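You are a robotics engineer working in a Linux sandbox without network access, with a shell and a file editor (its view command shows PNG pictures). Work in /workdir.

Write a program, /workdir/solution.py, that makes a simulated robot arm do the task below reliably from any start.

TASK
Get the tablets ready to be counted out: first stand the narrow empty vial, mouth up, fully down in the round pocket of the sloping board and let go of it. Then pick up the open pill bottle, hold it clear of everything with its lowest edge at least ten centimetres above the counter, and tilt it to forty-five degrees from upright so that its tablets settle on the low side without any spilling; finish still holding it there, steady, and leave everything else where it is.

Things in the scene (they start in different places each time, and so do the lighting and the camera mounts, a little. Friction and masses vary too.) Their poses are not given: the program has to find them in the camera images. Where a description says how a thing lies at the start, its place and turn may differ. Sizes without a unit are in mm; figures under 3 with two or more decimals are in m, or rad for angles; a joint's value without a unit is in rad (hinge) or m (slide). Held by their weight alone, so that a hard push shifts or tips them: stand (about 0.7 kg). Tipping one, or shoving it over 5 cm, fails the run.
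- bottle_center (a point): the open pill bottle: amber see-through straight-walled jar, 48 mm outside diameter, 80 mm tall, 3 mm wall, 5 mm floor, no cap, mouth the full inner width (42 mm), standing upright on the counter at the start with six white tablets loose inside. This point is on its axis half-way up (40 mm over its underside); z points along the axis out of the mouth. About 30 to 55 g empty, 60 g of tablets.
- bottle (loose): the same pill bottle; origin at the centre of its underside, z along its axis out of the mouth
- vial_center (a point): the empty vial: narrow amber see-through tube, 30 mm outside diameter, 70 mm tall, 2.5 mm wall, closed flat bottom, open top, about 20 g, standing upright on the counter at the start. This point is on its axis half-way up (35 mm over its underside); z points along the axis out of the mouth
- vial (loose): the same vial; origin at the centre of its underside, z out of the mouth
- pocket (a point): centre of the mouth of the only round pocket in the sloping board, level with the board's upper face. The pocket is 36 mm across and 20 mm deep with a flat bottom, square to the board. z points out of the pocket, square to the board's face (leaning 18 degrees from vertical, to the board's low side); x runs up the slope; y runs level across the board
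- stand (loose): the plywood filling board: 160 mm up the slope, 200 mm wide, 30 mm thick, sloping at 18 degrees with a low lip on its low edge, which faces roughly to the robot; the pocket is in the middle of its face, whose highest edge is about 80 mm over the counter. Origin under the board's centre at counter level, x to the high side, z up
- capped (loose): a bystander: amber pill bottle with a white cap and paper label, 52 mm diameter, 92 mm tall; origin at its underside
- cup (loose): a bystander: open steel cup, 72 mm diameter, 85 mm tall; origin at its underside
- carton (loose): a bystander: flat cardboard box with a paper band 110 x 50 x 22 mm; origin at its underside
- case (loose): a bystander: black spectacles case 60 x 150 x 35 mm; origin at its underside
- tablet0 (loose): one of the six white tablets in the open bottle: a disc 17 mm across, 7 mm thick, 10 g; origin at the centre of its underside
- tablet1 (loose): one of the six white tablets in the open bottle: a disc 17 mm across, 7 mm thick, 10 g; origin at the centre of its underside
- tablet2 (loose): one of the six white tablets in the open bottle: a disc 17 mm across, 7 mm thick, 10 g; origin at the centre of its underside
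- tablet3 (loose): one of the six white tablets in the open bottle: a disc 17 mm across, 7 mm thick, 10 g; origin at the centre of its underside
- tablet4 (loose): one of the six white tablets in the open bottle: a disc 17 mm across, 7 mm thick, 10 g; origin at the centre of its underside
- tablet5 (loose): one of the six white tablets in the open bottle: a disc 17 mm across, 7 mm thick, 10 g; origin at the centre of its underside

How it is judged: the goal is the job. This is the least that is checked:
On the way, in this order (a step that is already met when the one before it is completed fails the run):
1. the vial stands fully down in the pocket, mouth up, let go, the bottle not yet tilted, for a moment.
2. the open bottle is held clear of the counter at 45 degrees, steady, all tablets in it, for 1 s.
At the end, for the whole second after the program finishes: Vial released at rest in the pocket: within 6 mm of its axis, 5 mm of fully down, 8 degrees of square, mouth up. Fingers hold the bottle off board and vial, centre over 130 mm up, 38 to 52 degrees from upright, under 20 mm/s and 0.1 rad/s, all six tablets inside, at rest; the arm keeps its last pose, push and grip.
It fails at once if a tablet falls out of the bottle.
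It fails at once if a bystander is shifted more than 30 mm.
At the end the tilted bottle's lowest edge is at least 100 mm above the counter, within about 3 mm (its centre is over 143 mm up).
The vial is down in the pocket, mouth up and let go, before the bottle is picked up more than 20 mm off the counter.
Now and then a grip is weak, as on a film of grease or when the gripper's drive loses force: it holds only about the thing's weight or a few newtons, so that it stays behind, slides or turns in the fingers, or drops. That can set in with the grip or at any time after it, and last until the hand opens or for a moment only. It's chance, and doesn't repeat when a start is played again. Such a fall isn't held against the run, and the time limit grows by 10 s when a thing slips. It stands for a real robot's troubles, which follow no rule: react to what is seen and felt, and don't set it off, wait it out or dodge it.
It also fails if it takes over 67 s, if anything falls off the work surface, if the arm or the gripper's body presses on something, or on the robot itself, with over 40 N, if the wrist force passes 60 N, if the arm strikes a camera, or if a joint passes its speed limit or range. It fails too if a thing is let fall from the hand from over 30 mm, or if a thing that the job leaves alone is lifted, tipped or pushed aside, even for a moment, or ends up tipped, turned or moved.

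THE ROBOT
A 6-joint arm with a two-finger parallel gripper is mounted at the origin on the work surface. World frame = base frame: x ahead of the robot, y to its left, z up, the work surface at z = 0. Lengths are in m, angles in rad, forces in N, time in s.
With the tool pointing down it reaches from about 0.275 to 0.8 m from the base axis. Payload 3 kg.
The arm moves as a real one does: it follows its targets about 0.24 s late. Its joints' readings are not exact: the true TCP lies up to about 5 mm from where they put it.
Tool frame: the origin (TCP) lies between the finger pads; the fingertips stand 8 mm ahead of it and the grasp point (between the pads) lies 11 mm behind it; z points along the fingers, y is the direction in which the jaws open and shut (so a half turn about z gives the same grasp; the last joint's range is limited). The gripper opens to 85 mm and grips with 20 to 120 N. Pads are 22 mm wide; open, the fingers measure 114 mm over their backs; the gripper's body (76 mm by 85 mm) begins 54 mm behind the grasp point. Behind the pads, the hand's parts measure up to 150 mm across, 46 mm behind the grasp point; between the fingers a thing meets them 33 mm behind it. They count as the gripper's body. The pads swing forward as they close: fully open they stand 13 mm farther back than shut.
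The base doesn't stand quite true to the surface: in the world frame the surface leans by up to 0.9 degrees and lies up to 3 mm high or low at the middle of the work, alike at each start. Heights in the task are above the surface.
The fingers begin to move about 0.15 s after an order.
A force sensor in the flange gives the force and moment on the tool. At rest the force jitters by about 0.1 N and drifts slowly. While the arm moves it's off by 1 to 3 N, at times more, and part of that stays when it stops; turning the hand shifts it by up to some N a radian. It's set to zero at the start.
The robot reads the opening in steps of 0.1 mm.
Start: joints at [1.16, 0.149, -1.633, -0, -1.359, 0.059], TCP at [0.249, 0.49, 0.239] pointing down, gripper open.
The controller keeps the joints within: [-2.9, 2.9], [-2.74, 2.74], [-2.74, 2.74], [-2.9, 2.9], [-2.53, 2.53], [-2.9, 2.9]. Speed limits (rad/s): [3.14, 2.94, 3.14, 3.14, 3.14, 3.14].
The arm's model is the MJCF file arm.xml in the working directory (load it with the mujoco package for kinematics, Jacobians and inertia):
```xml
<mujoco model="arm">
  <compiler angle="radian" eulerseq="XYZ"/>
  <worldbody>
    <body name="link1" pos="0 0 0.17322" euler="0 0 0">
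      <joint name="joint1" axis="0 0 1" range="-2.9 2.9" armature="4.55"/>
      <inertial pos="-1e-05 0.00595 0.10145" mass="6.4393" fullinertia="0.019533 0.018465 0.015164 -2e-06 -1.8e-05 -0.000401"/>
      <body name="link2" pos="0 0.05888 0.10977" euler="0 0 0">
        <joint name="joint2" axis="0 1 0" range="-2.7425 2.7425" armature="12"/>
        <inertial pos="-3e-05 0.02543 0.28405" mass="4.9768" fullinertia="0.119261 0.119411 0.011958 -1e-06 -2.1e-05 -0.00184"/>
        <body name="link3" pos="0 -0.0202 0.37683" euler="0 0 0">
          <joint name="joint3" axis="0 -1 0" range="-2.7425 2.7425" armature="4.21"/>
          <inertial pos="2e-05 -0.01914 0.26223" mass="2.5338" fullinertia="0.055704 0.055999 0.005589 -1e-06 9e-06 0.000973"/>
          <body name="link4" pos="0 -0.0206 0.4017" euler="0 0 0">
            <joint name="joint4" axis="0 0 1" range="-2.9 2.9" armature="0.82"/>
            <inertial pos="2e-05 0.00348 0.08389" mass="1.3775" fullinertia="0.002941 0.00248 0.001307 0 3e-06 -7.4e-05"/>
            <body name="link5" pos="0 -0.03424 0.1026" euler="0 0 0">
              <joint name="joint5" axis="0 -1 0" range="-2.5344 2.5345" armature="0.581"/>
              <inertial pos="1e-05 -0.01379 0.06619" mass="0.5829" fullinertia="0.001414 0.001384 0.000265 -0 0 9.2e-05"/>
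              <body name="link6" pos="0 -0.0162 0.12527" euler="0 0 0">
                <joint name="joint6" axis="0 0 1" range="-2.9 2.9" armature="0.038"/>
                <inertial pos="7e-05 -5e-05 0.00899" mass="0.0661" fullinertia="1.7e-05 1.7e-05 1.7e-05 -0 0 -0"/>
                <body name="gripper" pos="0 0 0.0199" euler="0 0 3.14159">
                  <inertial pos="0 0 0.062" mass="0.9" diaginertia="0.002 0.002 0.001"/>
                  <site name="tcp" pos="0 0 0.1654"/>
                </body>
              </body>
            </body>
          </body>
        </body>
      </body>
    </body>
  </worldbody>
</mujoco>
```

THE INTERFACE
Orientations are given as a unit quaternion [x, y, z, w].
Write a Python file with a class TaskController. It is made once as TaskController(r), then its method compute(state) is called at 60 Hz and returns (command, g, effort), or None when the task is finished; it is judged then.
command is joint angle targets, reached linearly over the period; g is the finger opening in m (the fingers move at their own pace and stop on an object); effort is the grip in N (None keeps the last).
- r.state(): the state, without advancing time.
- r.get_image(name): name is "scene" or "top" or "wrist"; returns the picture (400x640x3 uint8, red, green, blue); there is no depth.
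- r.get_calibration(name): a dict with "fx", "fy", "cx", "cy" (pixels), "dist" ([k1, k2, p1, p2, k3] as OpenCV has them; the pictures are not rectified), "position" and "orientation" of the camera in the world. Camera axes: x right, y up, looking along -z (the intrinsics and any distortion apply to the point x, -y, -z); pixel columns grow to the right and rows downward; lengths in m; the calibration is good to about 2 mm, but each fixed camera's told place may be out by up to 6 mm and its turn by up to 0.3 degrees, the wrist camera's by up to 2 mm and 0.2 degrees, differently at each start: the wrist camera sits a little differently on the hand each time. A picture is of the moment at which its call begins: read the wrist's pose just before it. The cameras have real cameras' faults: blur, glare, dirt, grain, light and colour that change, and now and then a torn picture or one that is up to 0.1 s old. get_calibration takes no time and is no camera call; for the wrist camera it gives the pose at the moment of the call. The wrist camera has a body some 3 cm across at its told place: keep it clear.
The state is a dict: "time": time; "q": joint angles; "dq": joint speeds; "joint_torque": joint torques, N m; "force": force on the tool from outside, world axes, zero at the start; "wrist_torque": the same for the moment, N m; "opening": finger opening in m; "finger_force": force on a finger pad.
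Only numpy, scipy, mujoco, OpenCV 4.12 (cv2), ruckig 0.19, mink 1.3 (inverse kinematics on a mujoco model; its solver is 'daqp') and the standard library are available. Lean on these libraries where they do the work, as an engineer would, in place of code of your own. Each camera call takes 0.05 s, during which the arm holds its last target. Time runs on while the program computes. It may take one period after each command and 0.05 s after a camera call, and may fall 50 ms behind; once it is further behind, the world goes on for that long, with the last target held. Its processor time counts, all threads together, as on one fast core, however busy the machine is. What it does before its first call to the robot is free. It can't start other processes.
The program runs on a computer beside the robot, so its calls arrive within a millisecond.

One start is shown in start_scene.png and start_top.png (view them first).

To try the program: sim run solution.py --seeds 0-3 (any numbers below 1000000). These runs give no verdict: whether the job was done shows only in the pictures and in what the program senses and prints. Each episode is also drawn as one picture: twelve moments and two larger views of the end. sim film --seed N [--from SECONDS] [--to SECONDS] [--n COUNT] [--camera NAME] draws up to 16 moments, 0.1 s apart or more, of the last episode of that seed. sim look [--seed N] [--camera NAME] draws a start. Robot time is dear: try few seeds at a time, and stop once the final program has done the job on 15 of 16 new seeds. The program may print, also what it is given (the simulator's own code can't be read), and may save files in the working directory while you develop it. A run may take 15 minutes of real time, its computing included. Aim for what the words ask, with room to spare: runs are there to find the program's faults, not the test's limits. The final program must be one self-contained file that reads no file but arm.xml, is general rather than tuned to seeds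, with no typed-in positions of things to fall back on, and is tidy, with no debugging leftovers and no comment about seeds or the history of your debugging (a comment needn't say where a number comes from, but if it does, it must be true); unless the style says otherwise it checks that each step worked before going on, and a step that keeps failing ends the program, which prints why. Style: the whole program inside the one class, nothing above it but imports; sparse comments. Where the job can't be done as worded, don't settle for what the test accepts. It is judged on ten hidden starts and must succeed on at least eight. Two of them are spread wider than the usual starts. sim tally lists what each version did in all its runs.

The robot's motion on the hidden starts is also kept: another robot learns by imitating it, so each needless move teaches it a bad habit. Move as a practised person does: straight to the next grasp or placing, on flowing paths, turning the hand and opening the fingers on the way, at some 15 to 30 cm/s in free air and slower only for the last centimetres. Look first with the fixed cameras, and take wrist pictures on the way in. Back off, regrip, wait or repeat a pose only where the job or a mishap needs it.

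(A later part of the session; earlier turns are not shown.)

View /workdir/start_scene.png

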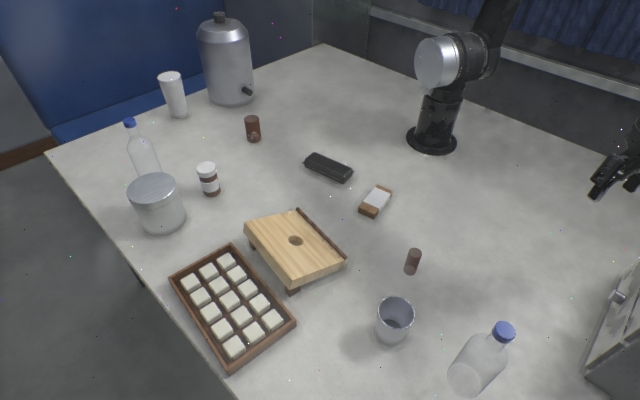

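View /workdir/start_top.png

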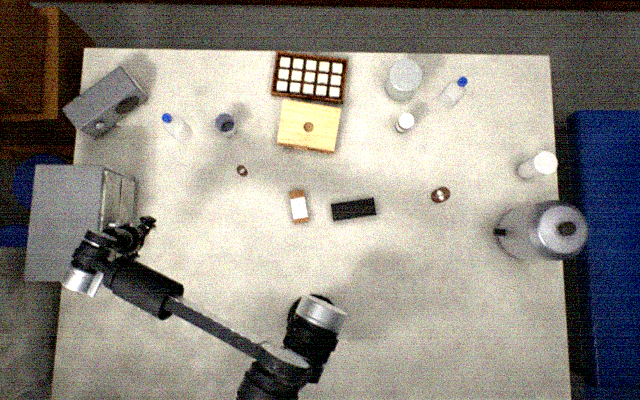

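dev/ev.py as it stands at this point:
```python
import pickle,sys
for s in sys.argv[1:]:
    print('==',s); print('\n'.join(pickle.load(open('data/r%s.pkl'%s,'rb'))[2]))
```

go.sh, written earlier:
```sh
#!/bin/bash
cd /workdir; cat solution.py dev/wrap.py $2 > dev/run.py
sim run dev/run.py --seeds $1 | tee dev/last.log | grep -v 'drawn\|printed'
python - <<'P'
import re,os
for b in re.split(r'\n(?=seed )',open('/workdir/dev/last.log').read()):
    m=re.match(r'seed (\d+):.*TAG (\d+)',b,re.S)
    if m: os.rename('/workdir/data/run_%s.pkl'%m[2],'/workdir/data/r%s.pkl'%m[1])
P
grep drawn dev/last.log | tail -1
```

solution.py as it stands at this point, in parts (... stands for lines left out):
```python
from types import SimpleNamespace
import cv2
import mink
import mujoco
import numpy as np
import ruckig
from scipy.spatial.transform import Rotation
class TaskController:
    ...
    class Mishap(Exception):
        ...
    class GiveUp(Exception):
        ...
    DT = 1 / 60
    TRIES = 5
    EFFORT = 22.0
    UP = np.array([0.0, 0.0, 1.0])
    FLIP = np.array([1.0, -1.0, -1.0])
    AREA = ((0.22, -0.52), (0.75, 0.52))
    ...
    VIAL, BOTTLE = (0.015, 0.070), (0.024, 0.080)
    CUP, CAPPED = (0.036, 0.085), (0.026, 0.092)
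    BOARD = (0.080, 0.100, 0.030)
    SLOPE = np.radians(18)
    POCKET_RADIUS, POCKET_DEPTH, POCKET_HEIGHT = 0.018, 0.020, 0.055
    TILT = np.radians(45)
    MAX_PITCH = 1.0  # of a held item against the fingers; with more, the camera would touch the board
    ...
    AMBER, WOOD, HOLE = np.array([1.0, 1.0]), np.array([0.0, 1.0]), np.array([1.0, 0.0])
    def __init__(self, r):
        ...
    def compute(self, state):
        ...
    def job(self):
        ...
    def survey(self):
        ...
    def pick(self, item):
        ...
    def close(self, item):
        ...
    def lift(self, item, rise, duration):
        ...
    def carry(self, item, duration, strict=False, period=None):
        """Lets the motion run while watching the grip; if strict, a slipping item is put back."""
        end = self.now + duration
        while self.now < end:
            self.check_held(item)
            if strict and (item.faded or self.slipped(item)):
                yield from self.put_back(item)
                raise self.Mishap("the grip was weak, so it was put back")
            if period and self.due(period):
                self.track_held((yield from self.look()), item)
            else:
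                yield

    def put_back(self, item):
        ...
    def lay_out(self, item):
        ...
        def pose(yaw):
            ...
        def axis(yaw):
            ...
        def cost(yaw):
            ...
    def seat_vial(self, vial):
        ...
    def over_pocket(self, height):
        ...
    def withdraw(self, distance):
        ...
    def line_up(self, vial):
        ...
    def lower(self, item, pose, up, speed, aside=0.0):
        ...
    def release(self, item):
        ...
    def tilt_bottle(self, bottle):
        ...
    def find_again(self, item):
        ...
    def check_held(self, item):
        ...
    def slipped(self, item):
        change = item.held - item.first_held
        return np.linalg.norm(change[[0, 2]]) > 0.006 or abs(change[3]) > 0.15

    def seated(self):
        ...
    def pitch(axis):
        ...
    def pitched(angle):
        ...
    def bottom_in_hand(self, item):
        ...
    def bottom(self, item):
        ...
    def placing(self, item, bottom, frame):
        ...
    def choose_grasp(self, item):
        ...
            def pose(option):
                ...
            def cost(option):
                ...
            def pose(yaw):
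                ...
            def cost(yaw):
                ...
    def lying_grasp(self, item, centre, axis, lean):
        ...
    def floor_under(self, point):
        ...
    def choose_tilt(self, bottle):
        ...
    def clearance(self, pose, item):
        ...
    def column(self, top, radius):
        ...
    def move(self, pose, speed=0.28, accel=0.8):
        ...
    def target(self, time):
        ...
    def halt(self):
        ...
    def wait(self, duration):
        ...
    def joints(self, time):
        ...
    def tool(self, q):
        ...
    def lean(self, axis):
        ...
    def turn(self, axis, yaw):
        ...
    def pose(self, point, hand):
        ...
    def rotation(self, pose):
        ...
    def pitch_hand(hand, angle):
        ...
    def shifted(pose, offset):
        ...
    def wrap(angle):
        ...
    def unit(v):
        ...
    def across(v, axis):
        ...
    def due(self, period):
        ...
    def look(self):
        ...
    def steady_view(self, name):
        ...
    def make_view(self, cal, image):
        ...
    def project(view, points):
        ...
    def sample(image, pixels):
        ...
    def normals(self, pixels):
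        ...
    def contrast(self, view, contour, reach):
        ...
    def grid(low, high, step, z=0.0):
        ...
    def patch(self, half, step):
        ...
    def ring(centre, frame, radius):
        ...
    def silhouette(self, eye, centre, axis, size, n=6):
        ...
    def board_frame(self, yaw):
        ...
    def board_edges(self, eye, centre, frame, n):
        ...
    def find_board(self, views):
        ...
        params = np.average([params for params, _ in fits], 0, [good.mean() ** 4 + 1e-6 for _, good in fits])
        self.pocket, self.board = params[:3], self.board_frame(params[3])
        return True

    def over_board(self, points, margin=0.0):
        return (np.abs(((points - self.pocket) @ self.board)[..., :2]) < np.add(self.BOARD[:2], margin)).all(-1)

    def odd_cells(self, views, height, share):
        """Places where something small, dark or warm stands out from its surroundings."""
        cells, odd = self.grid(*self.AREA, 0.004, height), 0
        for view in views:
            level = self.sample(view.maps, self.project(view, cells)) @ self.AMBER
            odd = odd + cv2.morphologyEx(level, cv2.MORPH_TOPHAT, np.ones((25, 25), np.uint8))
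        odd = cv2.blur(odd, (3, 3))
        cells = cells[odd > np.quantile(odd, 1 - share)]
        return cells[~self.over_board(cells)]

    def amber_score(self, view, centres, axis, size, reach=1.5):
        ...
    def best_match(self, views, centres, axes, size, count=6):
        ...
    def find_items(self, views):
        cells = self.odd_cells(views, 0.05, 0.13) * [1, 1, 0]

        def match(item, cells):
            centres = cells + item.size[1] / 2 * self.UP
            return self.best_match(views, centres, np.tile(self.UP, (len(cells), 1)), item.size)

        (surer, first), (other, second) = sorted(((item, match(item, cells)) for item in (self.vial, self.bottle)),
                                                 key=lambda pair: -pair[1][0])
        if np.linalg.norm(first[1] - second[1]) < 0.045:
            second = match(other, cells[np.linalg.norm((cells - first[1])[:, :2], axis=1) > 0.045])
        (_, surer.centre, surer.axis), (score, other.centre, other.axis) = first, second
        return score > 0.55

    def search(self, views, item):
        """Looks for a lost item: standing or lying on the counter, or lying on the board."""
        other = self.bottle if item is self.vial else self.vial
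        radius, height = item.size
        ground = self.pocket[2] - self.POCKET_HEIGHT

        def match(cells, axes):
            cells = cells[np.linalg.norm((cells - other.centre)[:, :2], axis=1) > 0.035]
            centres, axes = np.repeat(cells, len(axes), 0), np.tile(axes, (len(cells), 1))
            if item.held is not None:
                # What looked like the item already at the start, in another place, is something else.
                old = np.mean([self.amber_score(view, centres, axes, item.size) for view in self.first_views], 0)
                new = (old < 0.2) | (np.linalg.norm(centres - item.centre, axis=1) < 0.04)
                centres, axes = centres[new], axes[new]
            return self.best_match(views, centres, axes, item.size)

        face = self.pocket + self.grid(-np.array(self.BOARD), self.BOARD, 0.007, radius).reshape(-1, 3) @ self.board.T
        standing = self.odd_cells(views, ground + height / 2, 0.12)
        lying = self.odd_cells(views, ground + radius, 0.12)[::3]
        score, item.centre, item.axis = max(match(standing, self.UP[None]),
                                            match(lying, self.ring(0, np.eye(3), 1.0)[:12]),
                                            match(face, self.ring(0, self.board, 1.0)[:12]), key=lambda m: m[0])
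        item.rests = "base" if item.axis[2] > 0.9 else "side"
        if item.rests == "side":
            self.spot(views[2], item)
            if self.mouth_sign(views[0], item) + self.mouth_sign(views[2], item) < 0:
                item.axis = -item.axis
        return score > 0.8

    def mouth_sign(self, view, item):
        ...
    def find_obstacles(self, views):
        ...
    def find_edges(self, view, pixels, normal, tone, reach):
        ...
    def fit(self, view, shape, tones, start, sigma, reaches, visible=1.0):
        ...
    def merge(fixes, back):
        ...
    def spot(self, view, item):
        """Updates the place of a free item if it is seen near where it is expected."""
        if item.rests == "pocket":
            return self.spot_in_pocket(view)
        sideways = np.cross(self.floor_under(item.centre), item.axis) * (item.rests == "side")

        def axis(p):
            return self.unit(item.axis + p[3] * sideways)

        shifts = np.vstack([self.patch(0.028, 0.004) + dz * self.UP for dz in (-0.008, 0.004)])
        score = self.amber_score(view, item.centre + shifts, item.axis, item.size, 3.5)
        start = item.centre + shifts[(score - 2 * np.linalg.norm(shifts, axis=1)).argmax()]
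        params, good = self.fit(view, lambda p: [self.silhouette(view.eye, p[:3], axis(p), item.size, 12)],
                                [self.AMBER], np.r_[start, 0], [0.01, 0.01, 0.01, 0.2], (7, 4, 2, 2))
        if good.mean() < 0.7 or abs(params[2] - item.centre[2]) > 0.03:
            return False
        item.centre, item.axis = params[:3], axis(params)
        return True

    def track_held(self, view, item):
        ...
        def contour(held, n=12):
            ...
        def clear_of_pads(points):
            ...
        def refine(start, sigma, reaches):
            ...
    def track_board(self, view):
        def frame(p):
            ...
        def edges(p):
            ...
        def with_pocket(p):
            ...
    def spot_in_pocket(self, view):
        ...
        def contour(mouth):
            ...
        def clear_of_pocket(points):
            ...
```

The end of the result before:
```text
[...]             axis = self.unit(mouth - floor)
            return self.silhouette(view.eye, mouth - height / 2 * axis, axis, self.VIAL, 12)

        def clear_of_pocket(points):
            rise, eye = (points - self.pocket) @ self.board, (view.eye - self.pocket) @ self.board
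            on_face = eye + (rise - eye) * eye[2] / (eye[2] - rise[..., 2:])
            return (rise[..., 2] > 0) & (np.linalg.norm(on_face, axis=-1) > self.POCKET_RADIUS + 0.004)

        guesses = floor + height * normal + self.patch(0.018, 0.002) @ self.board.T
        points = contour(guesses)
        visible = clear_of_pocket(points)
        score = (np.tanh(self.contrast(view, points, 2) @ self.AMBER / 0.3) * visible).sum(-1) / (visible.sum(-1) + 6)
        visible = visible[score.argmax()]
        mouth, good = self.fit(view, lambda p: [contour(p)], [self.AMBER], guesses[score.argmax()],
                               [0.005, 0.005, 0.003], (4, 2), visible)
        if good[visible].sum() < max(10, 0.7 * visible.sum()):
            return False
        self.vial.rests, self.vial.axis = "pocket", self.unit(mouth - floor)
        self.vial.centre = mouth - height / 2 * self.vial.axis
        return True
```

```bash
cd /workdir; python - <<'E'
s=open('solution.py').read()
def between(a,b,new):
    global s
    i=s.index(a); j=s.index(b,i) if b else len(s); s=s[:i]+new+s[j:]
between("        face = self.pocket + self.grid(-np","        item.rests = \"base\" if",'''        matches = [match(self.odd_cells(views, ground + height / 2), self.UP[None])]
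        if item.held is not None:
            face = self.grid(-np.array(self.BOARD), self.BOARD, 0.007, radius).reshape(-1, 3)
            matches += [match(self.odd_cells(views, ground + radius)[::3], self.ring(0, np.eye(3), 1.0)[:12]),
                        match(self.pocket + face @ self.board.T, self.ring(0, self.board, 1.0)[:12])]
        score, item.centre, item.axis = max(matches, key=lambda found: found[0])
''')
s=s.replace("def odd_cells(self, views, height, share)","def odd_cells(self, views, height)").replace("np.quantile(odd, 1 - share)","np.quantile(odd, 0.87)").replace("self.odd_cells(views, 0.05, 0.13)","self.odd_cells(views, 0.05)")
open('solution.py','w').write(s)
E
dev/go.sh 46 dev/drop.py; dev/go.sh 48 dev/drop.py; python dev/ev.py 46 48 | grep 'SEAT\|GAP\|=='
```

```text
seed 46: ran (34.93 s, 1.25 s of it while the program computed)
  peaks (forces smoothed over 0.04 s; joint_speed as a share of its limit): {'wrist_N': 17.79, 'joint_speed': 0.46}
    5.0 s, vial: it slid out of the fingers
    The vial is in its pocket and the bottle is held at 45 degrees.
    TAG 95397418
1 run
seed 46 drawn, picture: /workdir/pics/film_71_46.png
seed 48: ran (44.23 s, 0.9 s of it while the program computed)
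  peaks (forces smoothed over 0.04 s; joint_speed as a share of its limit): {'wrist_N': 17.35, 'joint_speed': 0.47}
    7.4 s, vial: it slid out of the fingers
    37.0 s, bottle: the grip was weak, so it was put back
    The vial is in its pocket and the bottle is held at 45 degrees.
    TAG 107530308
1 run
seed 48 drawn, picture: /workdir/pics/film_72_48.png
== 46
15.15 GAP 0.1
26.25 GAP -0.4
26.92 SEATED True [ 0.2  1.2 50.2] #42 q=
== 48
16.75 GAP 1.7
27.90 GAP 0.4
28.57 SEATED True [-1.  -1.3 50.3] #44 q=
37.02 GAP -0.2
```

```bash
cd /workdir; sim run solution.py --seeds 1000-1007 | grep -v 'printed'
```

```text
seed 1000: ran (16.99 s, 0.26 s of it while the program computed)
  peaks (forces smoothed over 0.04 s; joint_speed as a share of its limit): {'wrist_N': 19.04, 'joint_speed': 0.27}
    The vial is in its pocket and the bottle is held at 45 degrees.
seed 1001: ran (17.14 s, 0.28 s of it while the program computed)
  peaks (forces smoothed over 0.04 s; joint_speed as a share of its limit): {'wrist_N': 17.94, 'joint_speed': 0.29}
    The vial is in its pocket and the bottle is held at 45 degrees.
seed 1002: ran (18.82 s, 0.28 s of it while the program computed)
  peaks (forces smoothed over 0.04 s; joint_speed as a share of its limit): {'wrist_N': 13.42, 'joint_speed': 0.28}
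    The vial is in its pocket and the bottle is held at 45 degrees.
seed 1003: ran (16.95 s, 0.25 s of it while the program computed)
  peaks (forces smoothed over 0.04 s; joint_speed as a share of its limit): {'wrist_N': 14.8, 'joint_speed': 0.28}
    The vial is in its pocket and the bottle is held at 45 degrees.
seed 1004: ran (18.62 s, 0.3 s of it while the program computed)
  peaks (forces smoothed over 0.04 s; joint_speed as a share of its limit): {'wrist_N': 12.98, 'joint_speed': 0.4}
    The vial is in its pocket and the bottle is held at 45 degrees.
seed 1005: ran (18.87 s, 0.22 s of it while the program computed)
  peaks (forces smoothed over 0.04 s; joint_speed as a share of its limit): {'wrist_N': 11.74, 'joint_speed': 0.26}
    The vial is in its pocket and the bottle is held at 45 degrees.
seed 1006: ran (26.0 s, 1.58 s of it while the program computed)
  peaks (forces smoothed over 0.04 s; joint_speed as a share of its limit): {'wrist_N': 31.74, 'joint_speed': 0.25}
    14.8 s, bottle: the grip was weak, so it was put back
    The vial is in its pocket and the bottle is held at 45 degrees.
seed 1007: ran (18.9 s, 0.3 s of it while the program computed)
  peaks (forces smoothed over 0.04 s; joint_speed as a share of its limit): {'wrist_N': 13.09, 'joint_speed': 0.27}
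    The vial is in its pocket and the bottle is held at 45 degrees.
seed 1000 drawn, picture: /workdir/pics/film_80_1000.png
seed 1001 drawn, picture: /workdir/pics/film_80_1001.png
seed 1002 drawn, picture: /workdir/pics/film_80_1002.png
seed 1003 drawn, picture: /workdir/pics/film_80_1003.png
seed 1004 drawn, picture: /workdir/pics/film_80_1004.png
seed 1005 drawn, picture: /workdir/pics/film_80_1005.png
seed 1006 drawn, picture: /workdir/pics/film_80_1006.png
seed 1007 drawn, picture: /workdir/pics/film_80_1007.png
8 run
```

View /workdir/pics/film_80_1006.png

```bash
cd /workdir; sim film --seed 1006 --from 13.4 --to 22.4 --n 16 --camera wrist
```

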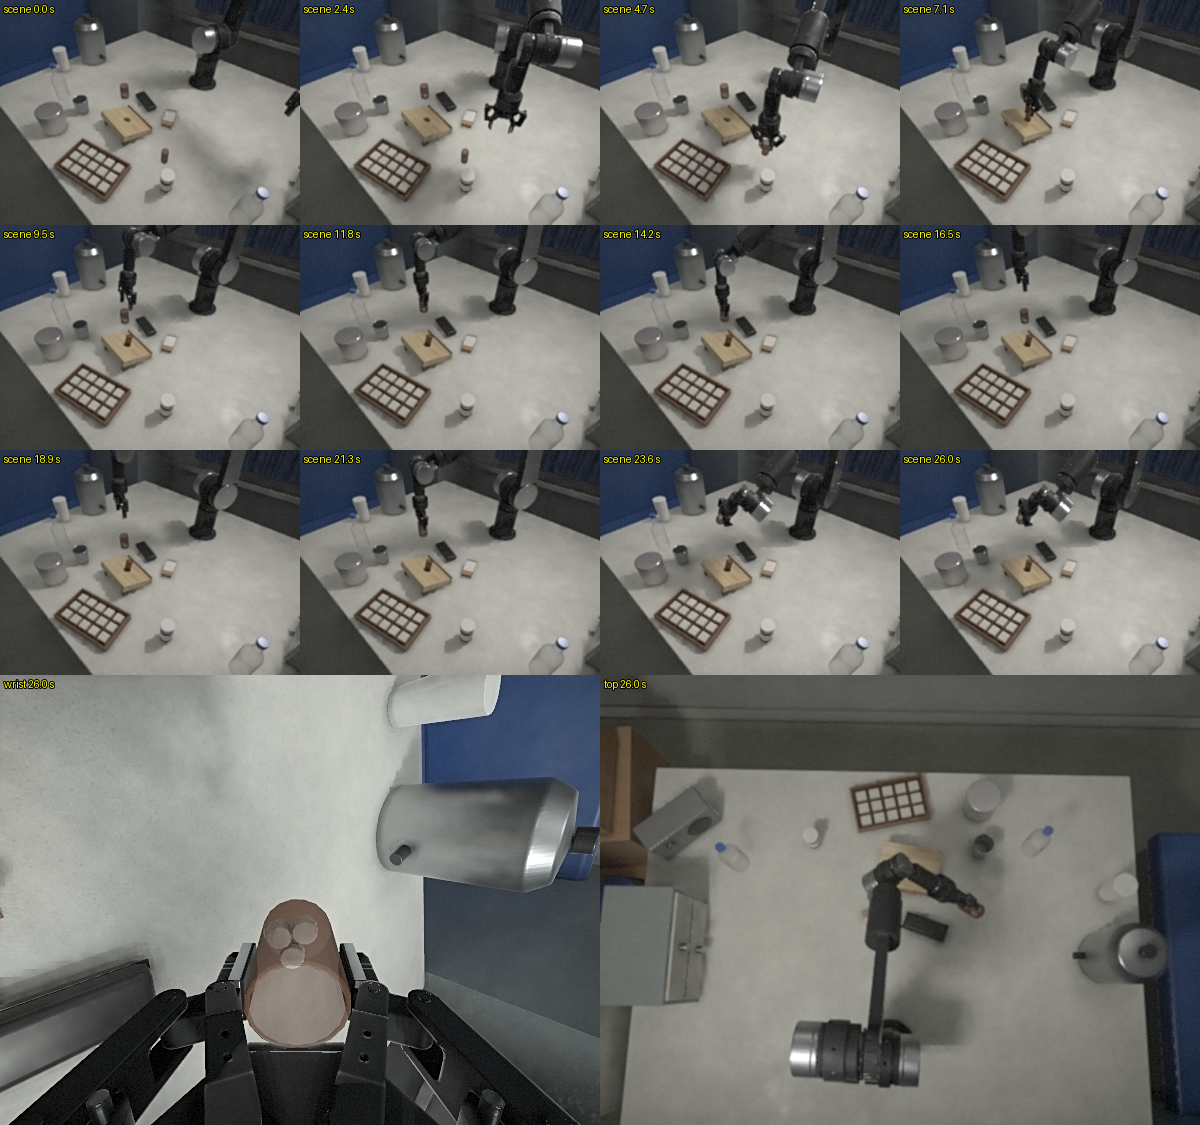

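```text
picture: /workdir/pics/part_5_1006.png
```

View /workdir/pics/part_5_1006.png

```bash
cd /workdir; sim film --seed 1006 --from 11.0 --to 15.5 --n 16 --camera wrist
```

View /workdir/pics/part_6_1006.png

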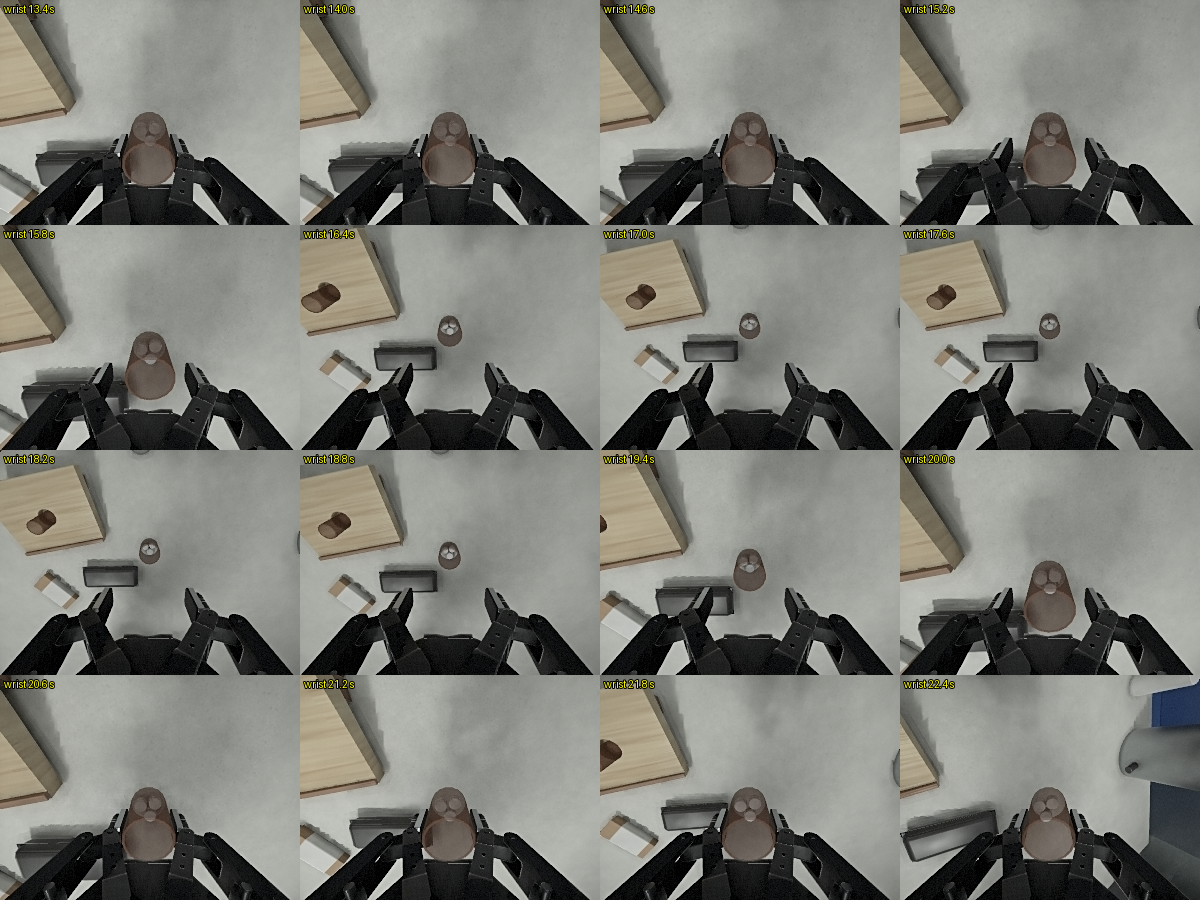

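```text
picture: /workdir/pics/part_6_1006.png
```

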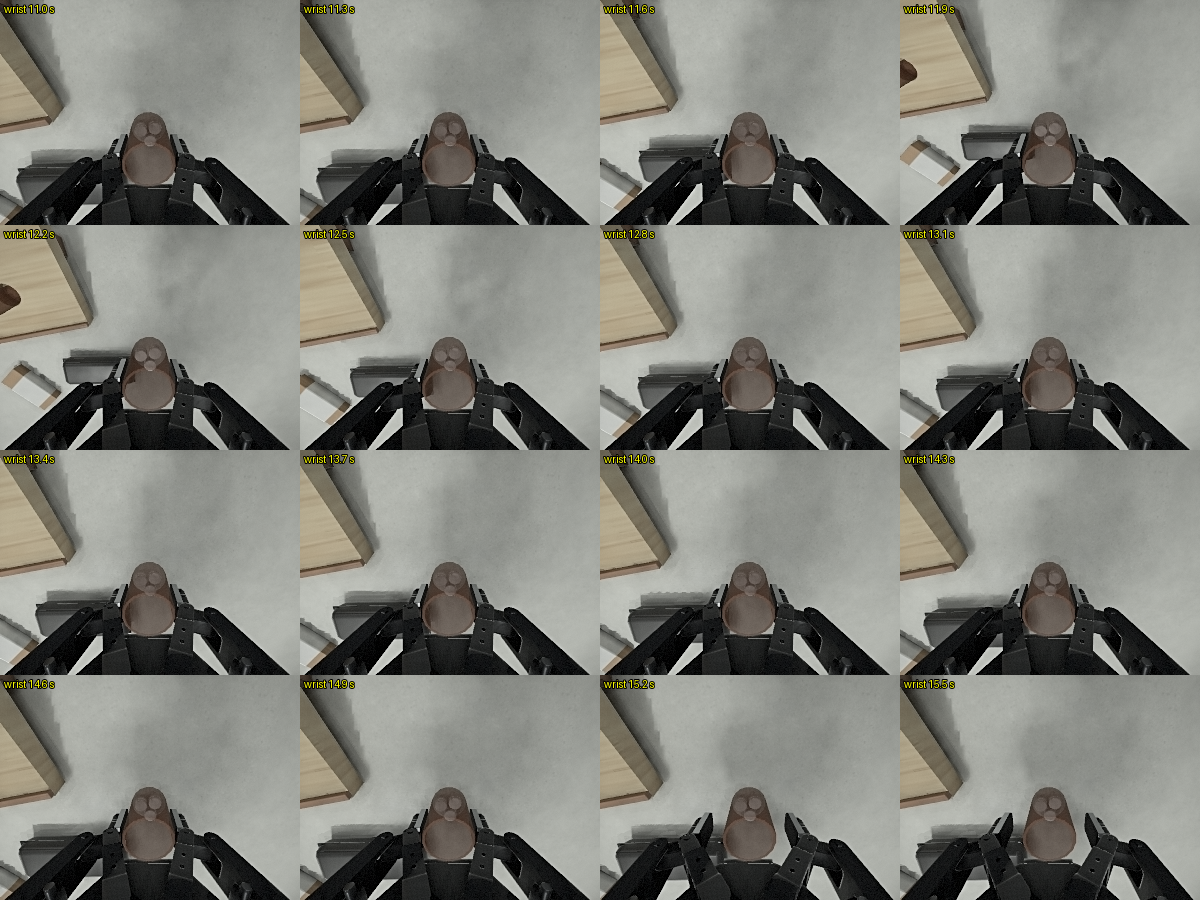

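```bash
cd /workdir; dev/go.sh 1006; python dev/ev.py 1006 | tail -26; python - <<'E'
import pickle,re,glob,numpy as np
for n in ('spot','held'):
    q=[]
    for f in glob.glob('/workdir/data/r[0-9]*.pkl'):
        for e in pickle.load(open(f,'rb'))[2]:
            m=re.search(n+r' (bottle )?.*q=([\d.,]+)',e)
            if m and (m[1] or n=='held'): q.append((float(m[2].split(',')[-1 if n=='spot' else 0]),f[14:],e))
    q.sort(); print(n,len(q),np.quantile([x[0] for x in q],[.02,.05,.1,.5]))
    if n=='spot': print(*q[:8],sep='\n')
E
```

```text
seed 1006: ran (18.27 s, 0.19 s of it while the program computed)
  peaks (forces smoothed over 0.04 s; joint_speed as a share of its limit): {'wrist_N': 15.86, 'joint_speed': 0.25}
    4.4 s, vial: the grip was weak, so it was put back
    The vial is in its pocket and the bottle is held at 45 degrees.
    TAG 97459005
1 run
seed 1006 drawn, picture: /workdir/pics/film_81_1006.png
8.07 lower
9.46 GAP -1.2
10.11 board True [576.6 -57.5  47.2] #16 q=0.75,0.79 off [ -0.7  -0.2 -18. ]
10.11 spot vial True [570.6 -57.2  60.3] [-35.1   3.4  93.6] #16 q=1.00 tcp [569.3 -56.6  70.1]
10.11 SEATED True [-3.4 -1.3 49.3] #16 q=
11.29 spot bottle True [ 428.9 -241.6   31.1] [  0.   0. 100.] #17 q=1.00 tcp [ 454.5 -201.4  161.3]
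11.49 spot bottle True [ 428.5 -241.1   30.3] [  0.   0. 100.] #18 q=1.00 tcp [ 436.5 -227.2  141.6]
11.69 spot bottle True [ 429.2 -241.4   31.6] [  0.   0. 100.] #19 q=0.92 tcp [ 434.5 -239.4  111.3]
11.89 spot bottle True [ 429.6 -241.7   32. ] [  0.   0. 100.] #20 q=0.85 tcp [ 431.5 -241.1   76.1]
12.18 close
12.56 closed [-0.5 -0.   7.9  1.3]
12.94 held [-0.7 -0.3  7.4  1.5] #21 q=0.85
13.09 held [-0.8 -0.4  7.1  1.9] #22 q=0.85
13.24 held [-0.7 -0.5  6.9  2.2] #23 q=0.85
13.56 held [-0.7 -0.6  6.8  2.6] #24 q=0.81
13.88 held [-0.7 -0.5  6.7  2.8] #25 q=0.81
14.19 held [-0.7 -0.5  6.7  3.2] #26 q=0.81
14.53 held [-0.6 -0.5  6.6  3.6] #27 q=0.81
14.86 held [-0.6 -0.6  6.5  4. ] #28 q=0.81
15.18 held [-0.5 -0.6  6.   4.2] #29 q=0.81
15.44 held [-0.3 -0.6  5.2  4.2] #30 q=0.85
15.68 held [-0.1 -0.6  4.8  4.3] #31 q=0.85
15.91 held [-0.1 -0.6  4.5  4.5] #32 q=0.85
16.14 held [ 0.  -0.6  4.4  4.7] #33 q=0.85
16.38 held [ 0.  -0.5  4.3  4.9] #34 q=0.85
16.61 held [ 0.1 -0.5  4.3  5.1] #35 q=0.85
spot 134 [0.7432 0.843  0.88   1.    ]
(0.62, 'r13.pkl', '11.08 spot bottle None #17 q=0.62 tcp [ 482.6 -363.    74. ]')
(0.71, 'r47.pkl', '18.85 spot bottle True [ 442.6 -314.9   25.8] [  0.   0. 100.] #37 q=0.71 tcp [ 447.9 -309.5   74.1]')
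(0.73, 'r10.pkl', '10.07 spot bottle [ 502.4 -142.9   31. ] #16 q=0.73 tcp [ 509.1 -127.   144.5]')
(0.75, 'r48.pkl', '37.45 spot bottle True [407.7 337.1  44.3] [  0.   0. 100.] #64 q=0.75 tcp [406.4 336.3  49.3]')
(0.83, 'r23.pkl', '12.93 spot bottle [ 395.7 -241.    34.3] #24 q=0.83 tcp [ 400.6 -238.6  111.4]')
(0.83, 'r23.pkl', '13.12 spot bottle [ 395.9 -241.2   34.6] #25 q=0.83 tcp [ 398.7 -240.7   76.5]')
(0.83, 'r44.pkl', '19.62 spot bottle True [ 412.6 -322.9   32. ] [  0.   0. 100.] #42 q=0.83 tcp [ 410.9 -323.1   41.2]')
(0.85, 'r1006.pkl', '11.89 spot bottle True [ 429.6 -241.7   32. ] [  0.   0. 100.] #20 q=0.85 tcp [ 431.5 -241.1   76.1]')
held 838 [0.5748 0.844  0.89   1.    ]
```

```bash
cd /workdir; python - <<'E'
s=open('solution.py').read()
def rep(a,b,n=1):
    global s
    assert s.count(a)==n,(a,s.count(a)); s=s.replace(a,b)
def between(a,b,new):
    global s
    i=s.index(a); j=s.index(b,i) if b else len(s); s=s[:i]+new+s[j:]
rep("""        return np.linalg.norm(change[[0, 2]]) > 0.006 or abs(change[3]) > 0.15""","""        return change[2] > 0.006 or abs(change[0]) > 0.008 or abs(change[3]) > 0.15""")
rep("""                yield from self.put_back(item)
                raise self.Mishap("the grip was weak, so it was put back")""","""                trouble = "the grip lost its force" if item.faded else "it slid in the fingers"
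                yield from self.put_back(item)
                raise self.Mishap(f"{trouble}, so it was put back")""")
between("        shifts = np.vstack([self.patch(0.028","        item.centre, item.axis = params[:3], axis(params)",'''        def refine(start):
            params, good = self.fit(view, lambda p: [self.silhouette(view.eye, p[:3], axis(p), item.size, 12)],
                                    [self.AMBER], np.r_[start, 0], [0.01, 0.01, 0.01, 0.2], (5, 3, 2, 2))
            return good.mean() + 0.1 * (np.linalg.norm(params[:3] - item.centre) < 0.005), params

        quality, params = refine(item.centre)
        if quality < 0.95:
            shifts = np.vstack([self.patch(0.028, 0.004) + dz * self.UP for dz in (-0.008, 0.004)])
            score = self.amber_score(view, item.centre + shifts, item.axis, item.size, 3.5)
            start = item.centre + shifts[(score - 2 * np.linalg.norm(shifts, axis=1)).argmax()]
            quality, params = max((quality, params), refine(start), key=lambda found: found[0])
        if quality < 0.7 or abs(params[2] - item.centre[2]) > 0.03:
            return False
''')
open('solution.py','w').write(s)
E
cat > dev/t11.py <<'E'
import pickle,sys,re,glob,time; sys.path.insert(0,'.')
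from solution import *
rng=np.random.default_rng(0); res=[]; fp=[]; T=[]
for f in glob.glob('data/r[0-9]*.pkl'):
    log,fr,ev=pickle.load(open(f,'rb')); p=TaskController(None); p.pocket=np.zeros(3); p.board=np.eye(3)
    for e in ev:
        m=re.search(r'spot (\w+) (?:True )?\[(.*?)\] (?:\[(.*?)\] )?#(\d+).*tcp \[(.*)\]',e)
        if not m or (m[3] and float(m[3].split()[2])<99.99): continue
        it=getattr(p,m[1]); c=np.array(m[2].split(),float)/1e3; v=p.make_view(*fr[int(m[4])][1:3]); z=float(m[5].split()[2])
        it.centre,it.axis=c+rng.normal(0,.008 if z>130 else .002,3),p.UP; t=time.process_time(); ok=p.spot(v,it); T.append(time.process_time()-t)
        res.append((ok,np.linalg.norm((it.centre-c)[:2])*1e3,abs(it.centre-c)[2]*1e3,f,e))
        d=rng.normal(size=2); it.centre=c+np.r_[.09*d/np.linalg.norm(d),0]; fp.append(p.spot(v,it))
print(len(res),np.mean([r[0] for r in res]),np.quantile([r[1:3] for r in res if r[0]],[.5,.95,.99,1],axis=0).round(1).T,'false pos',np.mean(fp),np.quantile(T,[.5,.99]))
for r in res:
    if not r[0] or r[1]>4: print(r)
E
OMP_NUM_THREADS=1 python dev/t11.py
```

```text
288 1.0 [[ 0.1  1.1  1.6  7. ]
 [ 0.2  2.9  4.7 14.1]] false pos 0.006944444444444444 [0.00545502 0.01848873]
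(True, np.float64(7.01466670057679), np.float64(14.128786461509733), 'data/r10.pkl', '10.07 spot bottle [ 502.4 -142.9   31. ] #16 q=0.73 tcp [ 509.1 -127.   144.5]')
```

```bash
cd /workdir; sim run solution.py --seeds 2000-2007 | grep -v 'printed\|drawn'; sim run solution.py --seeds 2008-2015 | grep -v 'printed\|drawn'
python - <<'E'
import cv2,glob,numpy as np
for h in range(2):
    rows=[]
    for s in range(2000+8*h,2008+8*h):
        im=cv2.imread(glob.glob('/workdir/pics/film_*_%d.png'%s)[0])
        R=lambda a:cv2.resize(a,(300,225),interpolation=cv2.INTER_AREA)
        rows.append(np.hstack([im[:225,:300],im[450:675,900:],im[850:1075,150:450]]))
    cv2.imwrite('/workdir/pics/fin%d.png'%h,np.hstack([np.vstack(rows[:4]),np.vstack(rows[4:])]))
E
```

View /workdir/pics/fin0.png

View /workdir/pics/fin1.png

```text
seed 2000: ran (19.34 s, 0.21 s of it while the program computed)
  peaks (forces smoothed over 0.04 s; joint_speed as a share of its limit): {'wrist_N': 10.46, 'joint_speed': 0.27}
    The vial is in its pocket and the bottle is held at 45 degrees.
seed 2001: ran (21.23 s, 0.23 s of it while the program computed)
  peaks (forces smoothed over 0.04 s; joint_speed as a share of its limit): {'wrist_N': 21.45, 'joint_speed': 0.27}
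    4.1 s, vial: the grip lost its force, so it was put back
    12.7 s, bottle: the grip lost its force, so it was put back
    14.5 s, bottle: the grip lost its force, so it was put back
    The vial is in its pocket and the bottle is held at 45 degrees.
seed 2002: ran (17.46 s, 0.28 s of it while the program computed)
  peaks (forces smoothed over 0.04 s; joint_speed as a share of its limit): {'wrist_N': 14.18, 'joint_speed': 0.26}
    The vial is in its pocket and the bottle is held at 45 degrees.
seed 2003: ran (17.82 s, 0.17 s of it while the program computed)
  peaks (forces smoothed over 0.04 s; joint_speed as a share of its limit): {'wrist_N': 13.88, 'joint_speed': 0.26}
    The vial is in its pocket and the bottle is held at 45 degrees.
seed 2004: ran (16.52 s, 0.22 s of it while the program computed)
  peaks (forces smoothed over 0.04 s; joint_speed as a share of its limit): {'wrist_N': 15.33, 'joint_speed': 0.4}
    The vial is in its pocket and the bottle is held at 45 degrees.
seed 2005: ran (19.73 s, 0.22 s of it while the program computed)
  peaks (forces smoothed over 0.04 s; joint_speed as a share of its limit): {'wrist_N': 14.65, 'joint_speed': 0.27}
    The vial is in its pocket and the bottle is held at 45 degrees.
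seed 2006: ran (18.15 s, 0.25 s of it while the program computed)
  peaks (forces smoothed over 0.04 s; joint_speed as a share of its limit): {'wrist_N': 11.72, 'joint_speed': 0.27}
    The vial is in its pocket and the bottle is held at 45 degrees.
seed 2007: ran (18.46 s, 0.23 s of it while the program computed)
  peaks (forces smoothed over 0.04 s; joint_speed as a share of its limit): {'wrist_N': 13.59, 'joint_speed': 0.27}
    The vial is in its pocket and the bottle is held at 45 degrees.
8 run
seed 2008: ran (16.54 s, 0.26 s of it while the program computed)
  peaks (forces smoothed over 0.04 s; joint_speed as a share of its limit): {'wrist_N': 17.76, 'joint_speed': 0.26}
    The vial is in its pocket and the bottle is held at 45 degrees.
seed 2009: ran (19.01 s, 0.23 s of it while the program computed)
  peaks (forces smoothed over 0.04 s; joint_speed as a share of its limit): {'wrist_N': 14.11, 'joint_speed': 0.28}
    12.3 s, bottle: the grip lost its force, so it was put back
    The vial is in its pocket and the bottle is held at 45 degrees.
seed 2010: ran (17.95 s, 0.23 s of it while the program computed)
  peaks (forces smoothed over 0.04 s; joint_speed as a share of its limit): {'wrist_N': 14.75, 'joint_speed': 0.27}
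    The vial is in its pocket and the bottle is held at 45 degrees.
seed 2011: ran (19.27 s, 0.22 s of it while the program computed)
  peaks (forces smoothed over 0.04 s; joint_speed as a share of its limit): {'wrist_N': 12.97, 'joint_speed': 0.28}
    The vial is in its pocket and the bottle is held at 45 degrees.
seed 2012: ran (17.7 s, 0.18 s of it while the program computed)
  peaks (forces smoothed over 0.04 s; joint_speed as a share of its limit): {'wrist_N': 16.43, 'joint_speed': 0.27}
    The vial is in its pocket and the bottle is held at 45 degrees.
seed 2013: ran (17.12 s, 0.26 s of it while the program computed)
  peaks (forces smoothed over 0.04 s; joint_speed as a share of its limit): {'wrist_N': 13.96, 'joint_speed': 0.29}
    The vial is in its pocket and the bottle is held at 45 degrees.
seed 2014: ran (18.68 s, 0.25 s of it while the program computed)
  peaks (forces smoothed over 0.04 s; joint_speed as a share of its limit): {'wrist_N': 15.07, 'joint_speed': 0.26}
    The vial is in its pocket and the bottle is held at 45 degrees.
seed 2015: ran (20.48 s, 0.3 s of it while the program computed)
  peaks (forces smoothed over 0.04 s; joint_speed as a share of its limit): {'wrist_N': 11.86, 'joint_speed': 0.33}
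    5.9 s, vial: the grip lost its force, so it was put back
    The vial is in its pocket and the bottle is held at 45 degrees.
8 run
```

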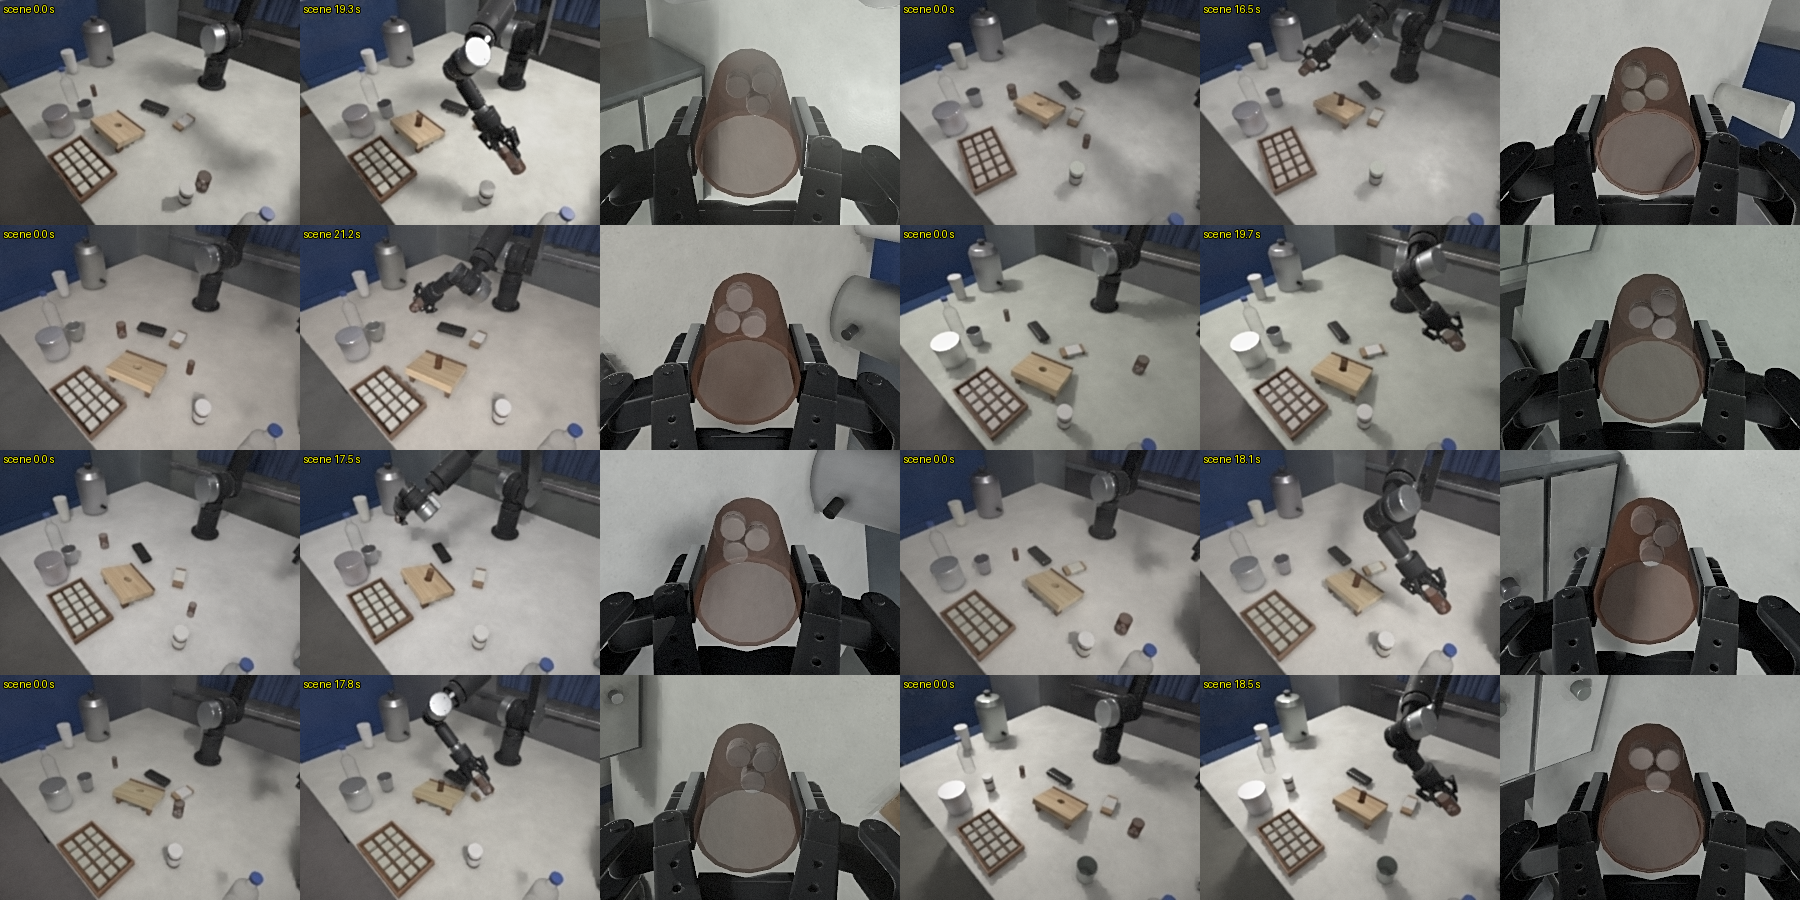

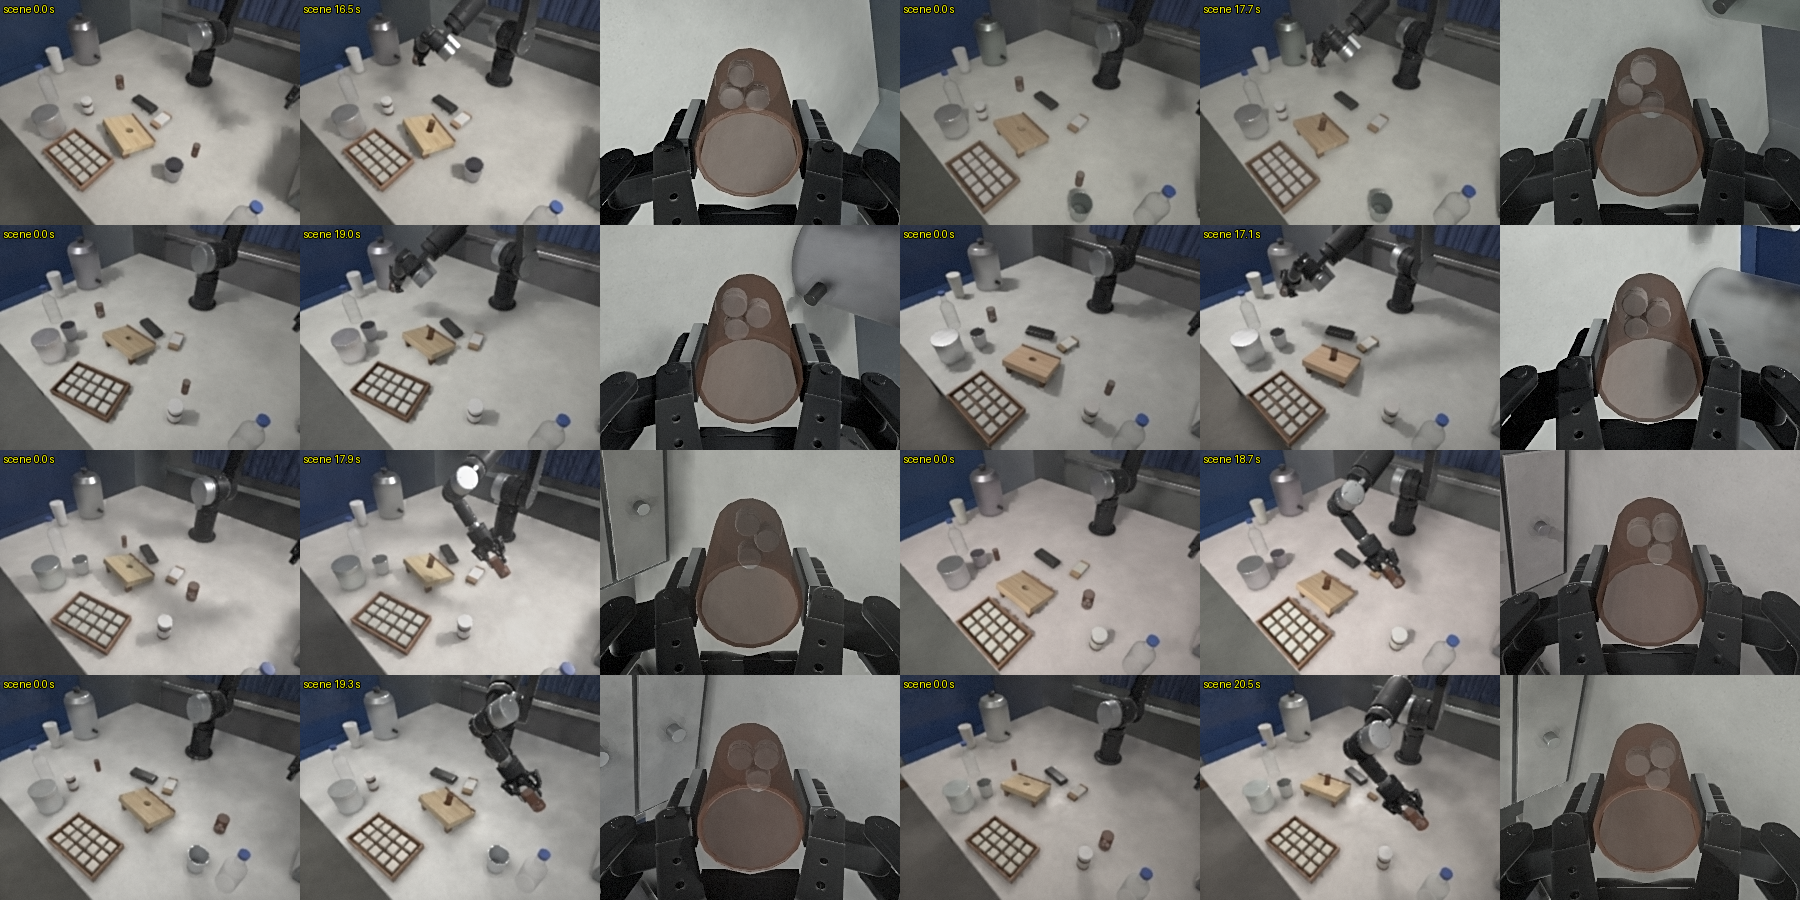

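```bash
cd /workdir; sim tally | tail -12; grep -n -i 'seed\|debug\|open(' solution.py; head -12 solution.py
```

```text
version 6, dev/run.py: 6 runs, on seeds 30-35; peak wrist force 26 N, highest fall 98 mm, largest shift of a thing to be left alone 0 mm
version 7, dev/run.py: 3 runs, on seeds 33-35; peak wrist force 47 N, highest fall 90 mm, largest shift of a thing to be left alone 0 mm
version 8, dev/run.py: 4 runs, on seeds 40-43; peak wrist force 68 N, highest fall 3 mm, largest shift of a thing to be left alone 0 mm
version 9, dev/run.py: 1 runs, on seeds 43; peak wrist force 65 N, highest fall 0 mm, largest shift of a thing to be left alone 0 mm
version 10, dev/run.py: 5 runs, on seeds 40-44; peak wrist force 19 N, highest fall 2 mm, largest shift of a thing to be left alone 0 mm
version 11, dev/run.py: 5 runs, on seeds 45-49; peak wrist force 24 N, highest fall 82 mm, largest shift of a thing to be left alone 0 mm
version 12, dev/run.py: 4 runs, on seeds 46-49; peak wrist force 20 N, highest fall 92 mm, largest shift of a thing to be left alone 0 mm
version 13, dev/run.py: 1 runs, on seeds 46; peak wrist force 18 N, highest fall 105 mm, largest shift of a thing to be left alone 0 mm
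version 14, dev/run.py: 2 runs, on seeds 46,48; peak wrist force 18 N, highest fall 88 mm, largest shift of a thing to be left alone 0 mm
version 15, solution.py: 8 runs, on seeds 1000-1007; peak wrist force 32 N, highest fall 2 mm, largest shift of a thing to be left alone 0 mm
version 16, dev/run.py: 1 runs, on seeds 1006; peak wrist force 16 N, highest fall 0 mm, largest shift of a thing to be left alone 0 mm
version 17, solution.py as it stands: 16 runs, on seeds 2000-2015; peak wrist force 21 N, highest fall 0 mm, largest shift of a thing to be left alone 0 mm
from types import SimpleNamespace

import cv2
import mink
import mujoco
import numpy as np
import ruckig
from scipy.spatial.transform import Rotation


class TaskController:
    """Stands the vial in the board's pocket, then holds the pill bottle at 45 degrees."""
```

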